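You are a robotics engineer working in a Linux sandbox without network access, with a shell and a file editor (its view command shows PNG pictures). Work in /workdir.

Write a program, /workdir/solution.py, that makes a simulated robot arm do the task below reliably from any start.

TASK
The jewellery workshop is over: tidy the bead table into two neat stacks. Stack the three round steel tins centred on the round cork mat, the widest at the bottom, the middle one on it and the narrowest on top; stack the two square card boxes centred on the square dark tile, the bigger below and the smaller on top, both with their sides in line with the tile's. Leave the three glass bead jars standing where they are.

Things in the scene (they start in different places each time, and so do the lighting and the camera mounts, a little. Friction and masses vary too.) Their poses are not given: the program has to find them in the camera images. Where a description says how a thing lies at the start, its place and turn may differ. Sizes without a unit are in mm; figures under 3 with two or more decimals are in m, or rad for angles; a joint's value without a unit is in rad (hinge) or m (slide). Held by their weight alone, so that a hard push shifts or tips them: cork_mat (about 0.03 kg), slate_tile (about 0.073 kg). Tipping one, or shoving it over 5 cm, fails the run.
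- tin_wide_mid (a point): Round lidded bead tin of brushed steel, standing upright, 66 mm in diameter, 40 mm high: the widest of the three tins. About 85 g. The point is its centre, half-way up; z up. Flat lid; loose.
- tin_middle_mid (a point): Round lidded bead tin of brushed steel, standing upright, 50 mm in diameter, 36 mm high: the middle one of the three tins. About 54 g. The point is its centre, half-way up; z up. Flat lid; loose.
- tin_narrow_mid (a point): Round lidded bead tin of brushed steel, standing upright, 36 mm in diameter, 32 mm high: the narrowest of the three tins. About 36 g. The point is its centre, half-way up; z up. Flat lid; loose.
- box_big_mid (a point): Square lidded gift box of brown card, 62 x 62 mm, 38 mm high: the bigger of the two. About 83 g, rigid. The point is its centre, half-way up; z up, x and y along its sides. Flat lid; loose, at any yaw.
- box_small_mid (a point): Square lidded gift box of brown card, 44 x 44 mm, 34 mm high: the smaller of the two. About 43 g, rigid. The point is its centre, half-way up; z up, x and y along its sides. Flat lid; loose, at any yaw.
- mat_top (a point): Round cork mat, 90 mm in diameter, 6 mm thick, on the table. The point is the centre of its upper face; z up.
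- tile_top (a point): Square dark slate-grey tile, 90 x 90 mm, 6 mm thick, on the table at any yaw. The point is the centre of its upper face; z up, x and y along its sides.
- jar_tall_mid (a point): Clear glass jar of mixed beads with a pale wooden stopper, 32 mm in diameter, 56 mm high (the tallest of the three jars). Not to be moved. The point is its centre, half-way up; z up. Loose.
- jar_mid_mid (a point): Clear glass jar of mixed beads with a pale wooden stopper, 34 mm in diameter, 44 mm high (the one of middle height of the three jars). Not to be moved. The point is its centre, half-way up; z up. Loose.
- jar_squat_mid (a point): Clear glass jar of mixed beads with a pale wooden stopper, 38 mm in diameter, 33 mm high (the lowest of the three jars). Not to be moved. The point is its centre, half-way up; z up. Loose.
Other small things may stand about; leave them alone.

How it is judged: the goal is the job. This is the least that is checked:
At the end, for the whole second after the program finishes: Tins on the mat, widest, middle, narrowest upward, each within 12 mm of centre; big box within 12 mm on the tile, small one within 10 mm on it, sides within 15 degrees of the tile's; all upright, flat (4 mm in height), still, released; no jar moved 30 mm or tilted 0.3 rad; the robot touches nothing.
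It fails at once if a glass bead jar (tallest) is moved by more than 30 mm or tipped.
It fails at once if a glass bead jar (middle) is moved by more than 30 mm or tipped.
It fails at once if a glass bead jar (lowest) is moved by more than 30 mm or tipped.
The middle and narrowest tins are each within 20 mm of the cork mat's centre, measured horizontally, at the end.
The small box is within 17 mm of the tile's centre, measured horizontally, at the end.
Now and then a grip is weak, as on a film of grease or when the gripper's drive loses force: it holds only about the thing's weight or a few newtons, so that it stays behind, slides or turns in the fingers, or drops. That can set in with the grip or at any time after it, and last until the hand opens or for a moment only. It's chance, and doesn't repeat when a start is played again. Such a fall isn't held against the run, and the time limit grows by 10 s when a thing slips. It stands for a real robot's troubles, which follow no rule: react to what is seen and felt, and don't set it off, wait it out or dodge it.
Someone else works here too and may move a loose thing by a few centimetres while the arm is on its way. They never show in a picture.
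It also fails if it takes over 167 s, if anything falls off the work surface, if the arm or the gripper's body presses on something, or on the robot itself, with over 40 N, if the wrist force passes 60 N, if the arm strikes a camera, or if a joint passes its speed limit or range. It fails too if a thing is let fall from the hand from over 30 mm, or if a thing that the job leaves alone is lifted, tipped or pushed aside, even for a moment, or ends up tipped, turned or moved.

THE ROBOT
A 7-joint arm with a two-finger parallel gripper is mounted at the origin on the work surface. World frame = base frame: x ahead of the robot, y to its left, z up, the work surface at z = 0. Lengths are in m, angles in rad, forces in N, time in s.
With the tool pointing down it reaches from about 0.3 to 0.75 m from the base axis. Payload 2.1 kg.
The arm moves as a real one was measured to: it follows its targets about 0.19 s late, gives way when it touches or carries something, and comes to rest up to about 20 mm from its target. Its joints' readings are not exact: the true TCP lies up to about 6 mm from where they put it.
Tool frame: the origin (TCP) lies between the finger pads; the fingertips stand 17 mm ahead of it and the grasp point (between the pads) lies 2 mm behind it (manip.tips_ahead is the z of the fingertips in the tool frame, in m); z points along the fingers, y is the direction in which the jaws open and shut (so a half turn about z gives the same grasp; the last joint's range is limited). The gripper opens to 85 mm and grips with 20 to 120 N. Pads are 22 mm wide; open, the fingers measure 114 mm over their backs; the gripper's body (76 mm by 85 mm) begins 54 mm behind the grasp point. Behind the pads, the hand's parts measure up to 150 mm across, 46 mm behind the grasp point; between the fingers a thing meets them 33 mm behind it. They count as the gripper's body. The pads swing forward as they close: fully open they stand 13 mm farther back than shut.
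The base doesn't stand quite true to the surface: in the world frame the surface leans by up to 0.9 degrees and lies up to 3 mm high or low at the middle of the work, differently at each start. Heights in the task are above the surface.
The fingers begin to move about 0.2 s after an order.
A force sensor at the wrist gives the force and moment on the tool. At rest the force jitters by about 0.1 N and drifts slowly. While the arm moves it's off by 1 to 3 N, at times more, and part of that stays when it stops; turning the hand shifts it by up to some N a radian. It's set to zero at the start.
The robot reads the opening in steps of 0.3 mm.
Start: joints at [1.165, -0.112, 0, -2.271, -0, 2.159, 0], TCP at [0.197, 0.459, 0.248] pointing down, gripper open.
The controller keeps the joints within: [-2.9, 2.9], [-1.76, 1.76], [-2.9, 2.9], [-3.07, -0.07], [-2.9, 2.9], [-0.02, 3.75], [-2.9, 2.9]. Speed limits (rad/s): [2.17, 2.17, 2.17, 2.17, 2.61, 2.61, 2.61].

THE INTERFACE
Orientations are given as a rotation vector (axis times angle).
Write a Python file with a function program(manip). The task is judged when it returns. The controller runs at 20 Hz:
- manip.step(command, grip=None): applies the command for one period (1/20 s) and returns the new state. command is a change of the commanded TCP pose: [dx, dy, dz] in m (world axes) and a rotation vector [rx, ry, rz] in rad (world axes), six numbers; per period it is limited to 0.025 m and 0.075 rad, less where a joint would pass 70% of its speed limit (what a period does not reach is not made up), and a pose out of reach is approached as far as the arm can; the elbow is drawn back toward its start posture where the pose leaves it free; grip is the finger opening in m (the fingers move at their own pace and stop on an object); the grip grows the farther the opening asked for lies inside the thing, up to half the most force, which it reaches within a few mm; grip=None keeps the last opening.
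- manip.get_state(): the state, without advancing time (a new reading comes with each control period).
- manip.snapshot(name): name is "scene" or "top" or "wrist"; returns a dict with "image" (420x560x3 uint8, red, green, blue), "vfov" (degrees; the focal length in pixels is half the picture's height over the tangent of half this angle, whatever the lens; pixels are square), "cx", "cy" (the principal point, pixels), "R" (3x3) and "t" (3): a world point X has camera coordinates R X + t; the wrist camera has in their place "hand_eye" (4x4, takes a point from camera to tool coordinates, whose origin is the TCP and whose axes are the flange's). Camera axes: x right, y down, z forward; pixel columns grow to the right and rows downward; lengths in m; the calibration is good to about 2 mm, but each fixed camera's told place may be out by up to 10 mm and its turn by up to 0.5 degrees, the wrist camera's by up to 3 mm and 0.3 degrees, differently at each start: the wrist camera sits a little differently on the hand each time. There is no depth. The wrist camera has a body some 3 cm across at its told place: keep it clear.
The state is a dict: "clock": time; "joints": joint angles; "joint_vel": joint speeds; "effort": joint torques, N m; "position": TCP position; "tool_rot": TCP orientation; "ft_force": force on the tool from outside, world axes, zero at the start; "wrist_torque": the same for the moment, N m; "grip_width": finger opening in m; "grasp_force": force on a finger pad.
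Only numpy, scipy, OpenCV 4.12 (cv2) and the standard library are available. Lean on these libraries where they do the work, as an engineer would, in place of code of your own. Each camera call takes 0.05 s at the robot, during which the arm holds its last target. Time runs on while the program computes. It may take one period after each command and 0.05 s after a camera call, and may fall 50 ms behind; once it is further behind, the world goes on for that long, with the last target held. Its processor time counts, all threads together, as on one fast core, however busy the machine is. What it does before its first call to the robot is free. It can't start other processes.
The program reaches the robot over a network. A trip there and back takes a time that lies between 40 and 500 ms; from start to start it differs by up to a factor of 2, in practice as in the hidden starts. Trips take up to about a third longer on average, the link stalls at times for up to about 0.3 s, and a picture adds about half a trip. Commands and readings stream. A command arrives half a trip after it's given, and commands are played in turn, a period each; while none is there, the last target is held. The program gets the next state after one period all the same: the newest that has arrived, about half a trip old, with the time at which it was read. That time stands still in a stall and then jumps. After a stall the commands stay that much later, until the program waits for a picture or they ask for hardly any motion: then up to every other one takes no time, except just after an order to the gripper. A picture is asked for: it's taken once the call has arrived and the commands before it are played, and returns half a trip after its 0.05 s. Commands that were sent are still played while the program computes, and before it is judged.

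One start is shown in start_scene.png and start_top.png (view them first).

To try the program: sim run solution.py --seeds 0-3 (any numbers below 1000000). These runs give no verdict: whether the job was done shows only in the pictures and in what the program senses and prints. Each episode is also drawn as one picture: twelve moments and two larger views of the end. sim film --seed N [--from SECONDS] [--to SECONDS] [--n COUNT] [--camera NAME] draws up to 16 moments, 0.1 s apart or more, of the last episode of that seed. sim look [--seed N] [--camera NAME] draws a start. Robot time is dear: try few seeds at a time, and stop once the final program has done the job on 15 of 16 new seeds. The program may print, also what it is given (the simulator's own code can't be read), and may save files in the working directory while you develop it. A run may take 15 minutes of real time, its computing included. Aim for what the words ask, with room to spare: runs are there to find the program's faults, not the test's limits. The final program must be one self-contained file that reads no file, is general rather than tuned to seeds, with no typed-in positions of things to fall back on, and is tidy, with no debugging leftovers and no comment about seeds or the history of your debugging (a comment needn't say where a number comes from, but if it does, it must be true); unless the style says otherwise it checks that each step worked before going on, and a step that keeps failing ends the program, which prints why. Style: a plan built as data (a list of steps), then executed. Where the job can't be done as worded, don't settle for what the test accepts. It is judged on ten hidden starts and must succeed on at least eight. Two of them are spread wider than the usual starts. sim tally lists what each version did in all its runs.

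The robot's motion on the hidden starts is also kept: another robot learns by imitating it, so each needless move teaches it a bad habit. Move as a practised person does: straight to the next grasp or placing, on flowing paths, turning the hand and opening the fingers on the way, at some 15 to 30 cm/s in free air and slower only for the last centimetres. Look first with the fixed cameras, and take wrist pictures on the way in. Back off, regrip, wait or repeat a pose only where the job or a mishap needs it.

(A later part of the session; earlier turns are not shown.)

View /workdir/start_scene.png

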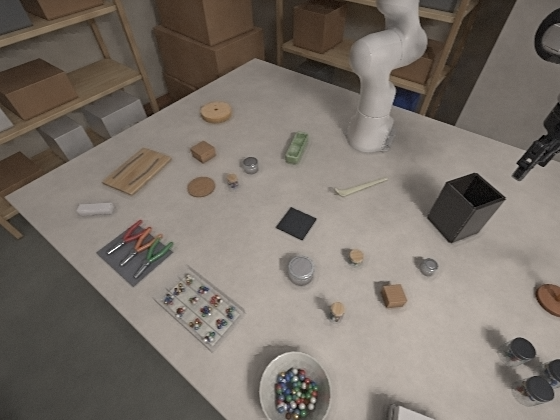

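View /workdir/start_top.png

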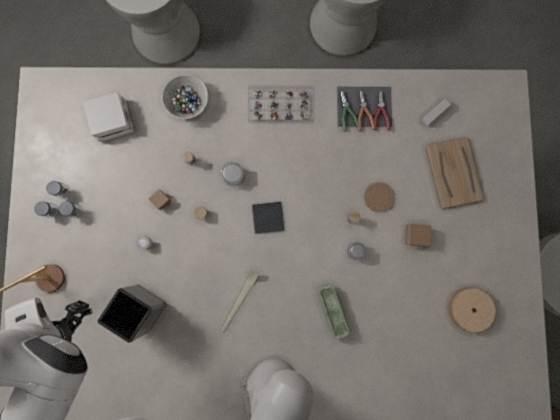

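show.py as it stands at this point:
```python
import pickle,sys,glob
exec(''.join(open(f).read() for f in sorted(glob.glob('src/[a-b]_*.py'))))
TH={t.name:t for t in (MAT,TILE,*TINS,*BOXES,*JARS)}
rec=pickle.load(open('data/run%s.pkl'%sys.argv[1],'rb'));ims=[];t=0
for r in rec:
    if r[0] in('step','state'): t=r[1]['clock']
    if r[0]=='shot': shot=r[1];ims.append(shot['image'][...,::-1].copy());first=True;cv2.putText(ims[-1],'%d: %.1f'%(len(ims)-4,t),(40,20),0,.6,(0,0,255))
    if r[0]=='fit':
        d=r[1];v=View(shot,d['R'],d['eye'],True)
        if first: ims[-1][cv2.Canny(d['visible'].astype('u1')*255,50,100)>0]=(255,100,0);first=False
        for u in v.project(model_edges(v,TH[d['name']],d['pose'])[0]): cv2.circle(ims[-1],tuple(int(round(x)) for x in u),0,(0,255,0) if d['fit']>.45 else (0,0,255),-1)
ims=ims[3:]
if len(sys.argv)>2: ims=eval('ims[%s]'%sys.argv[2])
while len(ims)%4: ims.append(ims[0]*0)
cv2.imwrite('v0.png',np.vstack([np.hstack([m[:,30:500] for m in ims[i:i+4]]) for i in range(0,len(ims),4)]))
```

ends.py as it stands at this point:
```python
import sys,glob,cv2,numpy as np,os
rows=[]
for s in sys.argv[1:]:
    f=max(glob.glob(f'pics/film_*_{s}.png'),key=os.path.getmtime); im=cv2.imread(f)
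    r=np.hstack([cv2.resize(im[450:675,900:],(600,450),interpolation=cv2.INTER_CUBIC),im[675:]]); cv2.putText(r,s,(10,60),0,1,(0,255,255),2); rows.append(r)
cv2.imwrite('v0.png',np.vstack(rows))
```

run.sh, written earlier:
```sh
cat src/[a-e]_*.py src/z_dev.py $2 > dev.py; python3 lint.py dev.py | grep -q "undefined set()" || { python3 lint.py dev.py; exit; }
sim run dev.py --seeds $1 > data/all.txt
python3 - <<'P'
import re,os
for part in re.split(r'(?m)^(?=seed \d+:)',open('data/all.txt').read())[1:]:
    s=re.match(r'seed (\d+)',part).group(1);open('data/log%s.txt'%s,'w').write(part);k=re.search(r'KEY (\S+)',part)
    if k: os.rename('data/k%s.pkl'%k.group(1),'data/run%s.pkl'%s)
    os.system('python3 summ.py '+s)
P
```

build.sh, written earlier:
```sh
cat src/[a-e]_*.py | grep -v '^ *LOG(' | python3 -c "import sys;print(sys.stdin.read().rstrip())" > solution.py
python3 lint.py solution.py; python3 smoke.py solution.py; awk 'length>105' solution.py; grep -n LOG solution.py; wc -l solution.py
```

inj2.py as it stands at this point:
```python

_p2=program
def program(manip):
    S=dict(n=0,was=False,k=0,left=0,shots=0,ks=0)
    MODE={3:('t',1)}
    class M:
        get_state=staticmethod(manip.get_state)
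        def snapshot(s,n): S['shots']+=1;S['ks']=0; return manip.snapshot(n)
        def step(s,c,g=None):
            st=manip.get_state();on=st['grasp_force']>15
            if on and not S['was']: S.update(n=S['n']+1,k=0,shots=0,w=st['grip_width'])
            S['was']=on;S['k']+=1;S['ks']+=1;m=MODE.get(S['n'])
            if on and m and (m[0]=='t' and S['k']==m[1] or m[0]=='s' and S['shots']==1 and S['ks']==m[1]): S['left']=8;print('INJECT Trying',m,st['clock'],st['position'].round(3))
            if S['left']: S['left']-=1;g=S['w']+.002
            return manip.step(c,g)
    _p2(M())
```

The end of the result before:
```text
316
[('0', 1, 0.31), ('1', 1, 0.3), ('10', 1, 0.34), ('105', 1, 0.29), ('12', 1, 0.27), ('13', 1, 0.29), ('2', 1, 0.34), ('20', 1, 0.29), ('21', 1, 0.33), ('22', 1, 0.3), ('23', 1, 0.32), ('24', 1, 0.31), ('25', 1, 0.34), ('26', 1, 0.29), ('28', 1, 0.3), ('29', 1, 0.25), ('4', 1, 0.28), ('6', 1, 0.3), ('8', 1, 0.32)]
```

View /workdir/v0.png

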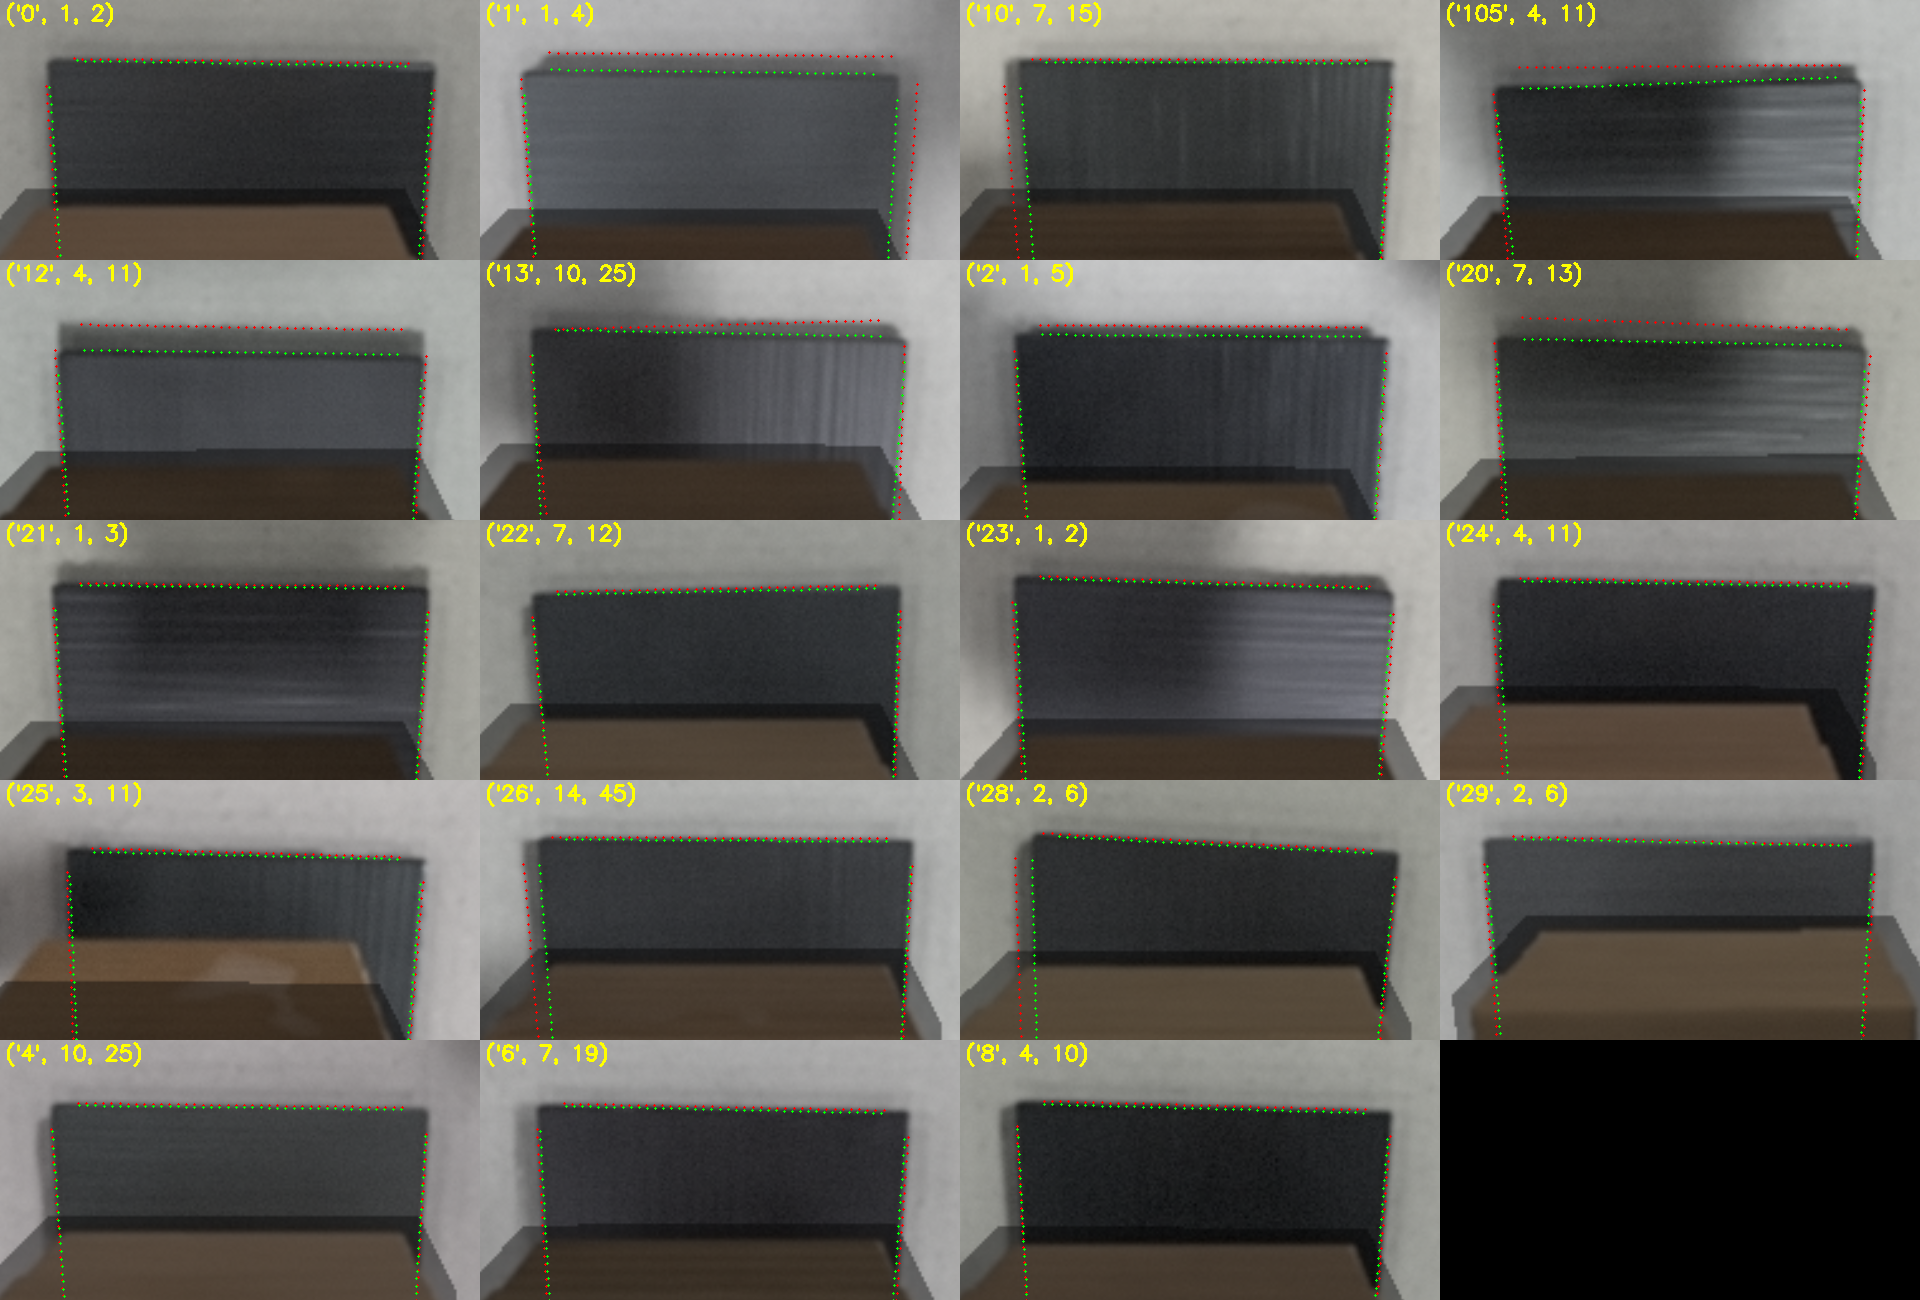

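```bash
cd /workdir; sed -i "s/MODE={3:('t',1)}/MODE={k:('t',1) for k in (1,3,5,7,9)}/" inj2.py; bash run.sh 105 inj2.py;  bash run.sh 5; bash run.sh 12; grep -h "saw slate\|saw cork" data/log{105,5,12}.txt; grep -A5 INJECT data/log105.txt | grep "look\|saw"
```

```text
Both stacks are built.
seed 105: ran (63.32 s, 0.81 s of it while the program computed)
peaks : {'wrist_N': 9.27, 'joint_speed': 0.48}; upsets: ['tin_wide was moved 29 mm at 3.5 s']
| lid 0.79 | lid 0.61 | lid 0.54 | nextlid 0.27 | handeye [0.9 2.5 1.8]
INJECT Trying ('t', 1) 6.1167 [ 0.484 -0.138  0.022]
Carrying on after a mishap: the wide tin slipped from the fingers.
INJECT Trying ('t', 1) 18.2583 [ 0.57  -0.314  0.026]
Carrying on after a mishap: the big box slipped from the fingers.
INJECT Trying ('t', 1) 32.325 [0.585 0.185 0.026]
Carrying on after a mishap: the small box slipped from the fingers.
INJECT Trying ('t', 1) 43.7417 [0.662 0.232 0.029]
Carrying on after a mishap: the middle tin slipped from the fingers.
INJECT Trying ('t', 1) 55.8583 [ 0.704 -0.173  0.027]
Both stacks are built.
  result [3.5, 1.7, 2.1, 2.6, 1.5] downz [-1.1, 0.7, 2.0, 1.2, 3.2] closed [1.2, 0.8, 0.4, 1.7, 0.6, 1.4, 0.9, 1.8, 0.6] room [100, 100, 60, 57, 37, 37, 93, 96, 34]
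  unseen []
Both stacks are built.
seed 5: ran (48.98 s, 0.83 s of it while the program computed)
peaks : {'wrist_N': 8.28, 'joint_speed': 0.49}
| lid 0.69 | lid 0.66 | lid 0.61 | nextlid 0.38 | handeye [ 2.3  0.5 -0.3]
Both stacks are built.
  result [1.2, 1.6, 1.6, 1.3, 2.3] downz [-1.5, 1.1, 3.1, -0.8, -3.3] closed [1.1, 0.8, 0.3, 0.2, 1.8] room [70, 32, 36, 43, 29]
  unseen ['look big box [(0, 0.11)]']
Both stacks are built.
seed 12: ran (43.33 s, 0.5 s of it while the program computed)
peaks : {'wrist_N': 9.14, 'joint_speed': 0.49}
| lid 0.66 | lid 0.58 | lid 0.55 | nextlid 0.34 | handeye [ 1.2 -0.5  3. ]
Both stacks are built.
  result [2.1, 2.3, 1.2, 1.6, 2.3] downz [-0.2, 2.8, -2.3, 3.2, -0.1] closed [1.4, 0.4, 0.1, 0.3, 0.5] room [75, 23, 19, 52, 34]
  unseen []
        saw cork mat [536.6  22.3   3.1   0. ] [ 4.7 -5.2  3.1]
        saw slate tile [454.6 306.3   0.6  79.9] [-0.9  3.9 -1.5]
        saw cork mat [ 525.4 -144.3   -3.9   -0. ] [-2.6 -4.9 -4.3]
        saw slate tile [ 662.2 -255.5   -6.9   30.4] [ 2.  -3.5 -4.2]
        saw cork mat [560.2  41.7   1.2   0. ] [ 3.8 -2.   4.5]
        saw slate tile [486.2 148.8  -3.9  29.1] [ 5.6  2.2 -4. ]
      look wide tin [(1, 0.38), (1, 0.36), (0, -0.12)]
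        saw wide tin [ 486.  -140.1    1.3   -0. ] [-10.5 -39.1   1.3]
      look big box [(1, 0.63), (0, -0.15)]
        saw big box [ 568.5 -314.     1.7   36.9] [  8.4 -63.7  -0.5]
        saw squat jar [ 429.6 -275.4    0.     0. ] [-0.5 -0.5  0. ]
      look small box [(1, 0.62), (1, 0.29), (0, -0.04), (0, -0.02)]
        saw small box [584.4 184.1  -0.    1.9] [  9.1 -13.1  -1.3]
      look middle tin [(1, 0.15)]
      look middle tin [(1, 0.36), (0, 0.02)]
        saw middle tin [659.4 232.8   1.1   0. ] [ 2.6 12.2 -0.2]
      look middle tin [(1, 0.13)]
        saw middle tin [541.1  21.1  44.    0. ] [ 1.4 -1.2 -3.8]
```

```bash
cd /workdir; tail -22 data/log105.txt; python3 show.py 105 -7:-3
```

View /workdir/v0.png

```text
      held [  0.   -0.2 -24.7  -0. ] [ 0.7 -0.3 -0.6 -0. ] True 0.44
      RESULT True [ 2.3 -1.3]
    52.3 pick narrow tin
      look narrow tin [(1, 0.28)]
        saw narrow tin [ 703.2 -173.6    0.4   -0. ] [-2.1 -4.  -0.9]
      grip -0.17 0.062 room 0.0338
      closed [ 0.4  0.5  0.2 -2.2] 0.0339 59.5
    55.9 place narrow tin
    INJECT Trying ('t', 1) 55.8583 [ 0.704 -0.173  0.027]
      held [ -0.3   0.  -26.9   0. ] [-0.  -0.1  1.   0. ] True 0.37
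      look middle tin [(1, 0.13)]
        saw middle tin [541.1  21.1  44.    0. ] [ 1.4 -1.2 -3.8]
      down True [0.9 1.2 3.2 3.2] room 0.1000
      held [ -0.3  -0.1 -25.9   0. ] [ 0.7  0.3 -0.9  0. ] True 0.41
      RESULT True [1.1 1. ]
    60.0 inspect narrow tin
      look narrow tin [(1, 0.25)]
        saw narrow tin [541.7  21.9  82.5  -0. ] [-0.5 -0.2  0.1]
    Both stacks are built.
    KEY 0.5082371
seed 105 drawn, picture: /workdir/pics/film_50_105.png
1 run
```

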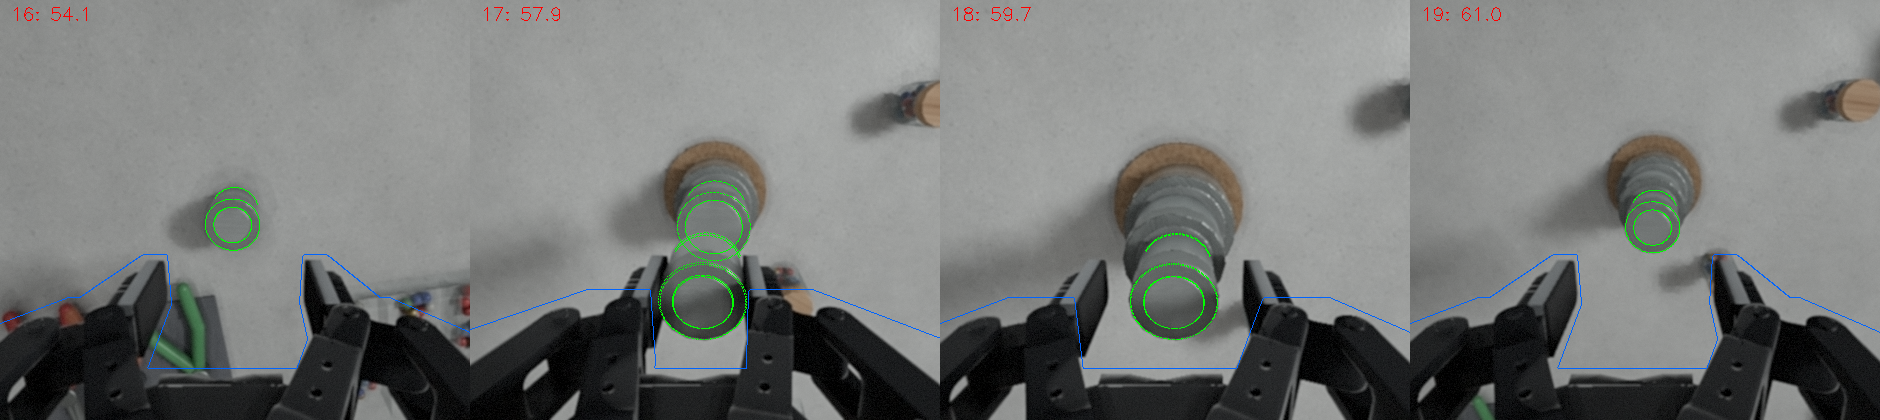

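```bash
cd /workdir; bash build.sh; sim run solution.py --seeds 200-203 | grep -v drawn; python3 ends.py 200 201 202 203
```

View /workdir/v0.png

```text
undefined set() unused {'program'}
Both stacks are built.
1192 solution.py
seed 200: ran (58.68 s, 0.97 s of it while the program computed)
  peaks (forces smoothed over 0.04 s; joint_speed as a share of its limit): {'wrist_N': 9.88, 'joint_speed': 0.53}
  printed:
    Carrying on after a mishap: the big box is not standing where it was expected.
    Carrying on after a mishap: the big box is not standing where it was expected.
    Both stacks are built.
seed 201: ran (47.38 s, 0.5 s of it while the program computed)
  peaks (forces smoothed over 0.04 s; joint_speed as a share of its limit): {'wrist_N': 9.72, 'joint_speed': 0.46}
  printed:
    Both stacks are built.
seed 202: ran (43.43 s, 0.78 s of it while the program computed)
  peaks (forces smoothed over 0.04 s; joint_speed as a share of its limit): {'wrist_N': 9.76, 'joint_speed': 0.44}
  printed:
    Both stacks are built.
seed 203: ran (48.93 s, 0.61 s of it while the program computed)
  peaks (forces smoothed over 0.04 s; joint_speed as a share of its limit): {'wrist_N': 11.01, 'joint_speed': 0.37}; upsets: ['tin_wide was moved 23 mm at 7.0 s']
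  printed:
    Both stacks are built.
4 run
```

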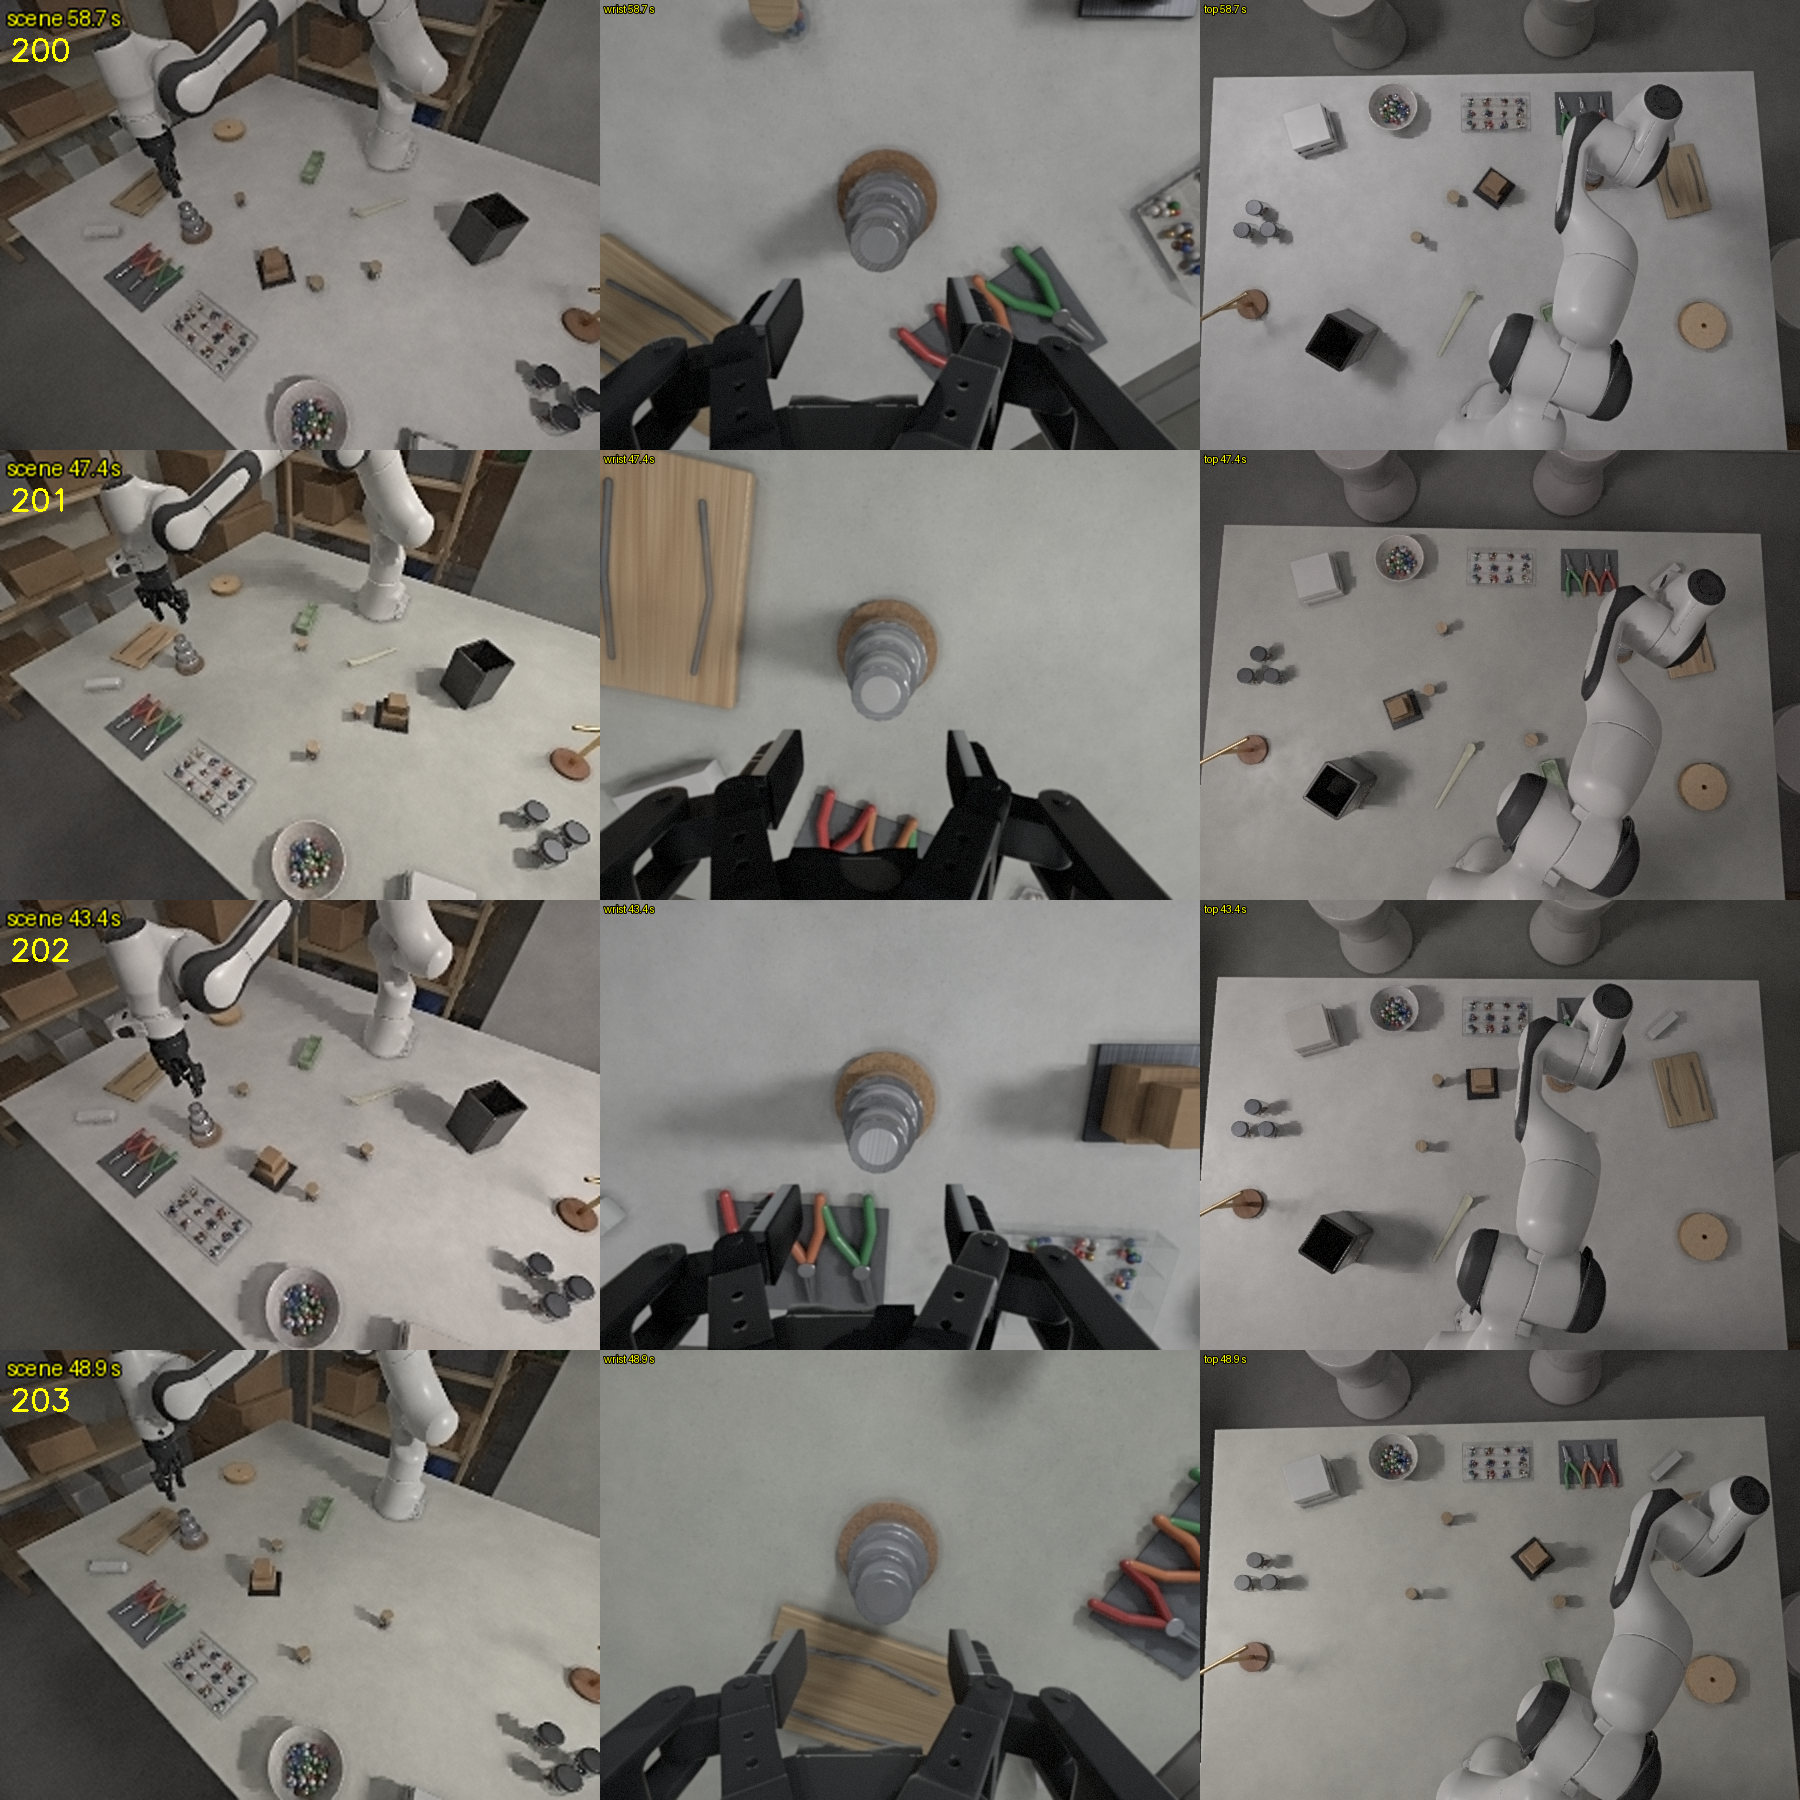

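```bash
cd /workdir; cp $(ls -t pics/film_*_200.png|head -1) v1.png; bash run.sh 200; grep -n "box" data/log200.txt; python3 show.py 200 0:16
```

View /workdir/v0.png

```text
Both stacks are built.
seed 200: ran (45.73 s, 0.77 s of it while the program computed)
peaks : {'wrist_N': 9.37, 'joint_speed': 0.53}
| lid 0.86 | lid 0.75 | lid 0.70 | nextlid 0.32 | handeye [ 0.8 -1.   0.2]
Both stacks are built.
  result [1.9, 0.4, 1.8, 2.2, 1.3] downz [0.3, 0.2, 1.3, -8.7, 5.0] closed [1.1, 1.6, 1.2, 1.1, 1.7] room [56, 34, 35, 45, 34]
  unseen ['look big box [(0, 0.04)]']
4:    slate tile 0.99 | cork mat 0.88 | big box 0.81 | small box 0.83 | jar 0.88 | jar 0.79 | jar 0.74 | lid 0.86 | lid 0.75 | lid 0.70 | nextlid 0.32 | handeye [ 0.8 -1.   0.2]
8:      look small box [(1, 0.54)]
9:        saw small box [605.5 214.4   2.2  -6.9] [-1.1 -1.   4.8]
34:    17.0 pick big box
35:      look big box [(1, 0.61)]
36:        saw big box [ 499.6 -403.3    1.5   75.6] [-2.   0.6 -1. ]
40:    20.9 place big box
50:    25.4 pick small box
51:      look small box [(1, 0.51)]
52:        saw small box [606.2 214.7   1.9  -7. ] [ 0.7  0.3 -0.3]
56:    29.0 place small box
58:      look big box [(0, 0.04)]
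60:      look big box [(1, 0.38), (0, 0.1), (0, 0.1)]
61:        saw big box [615.9 -14.8  16.2  51.5] [ 2.7 -0.9  8.1]
```

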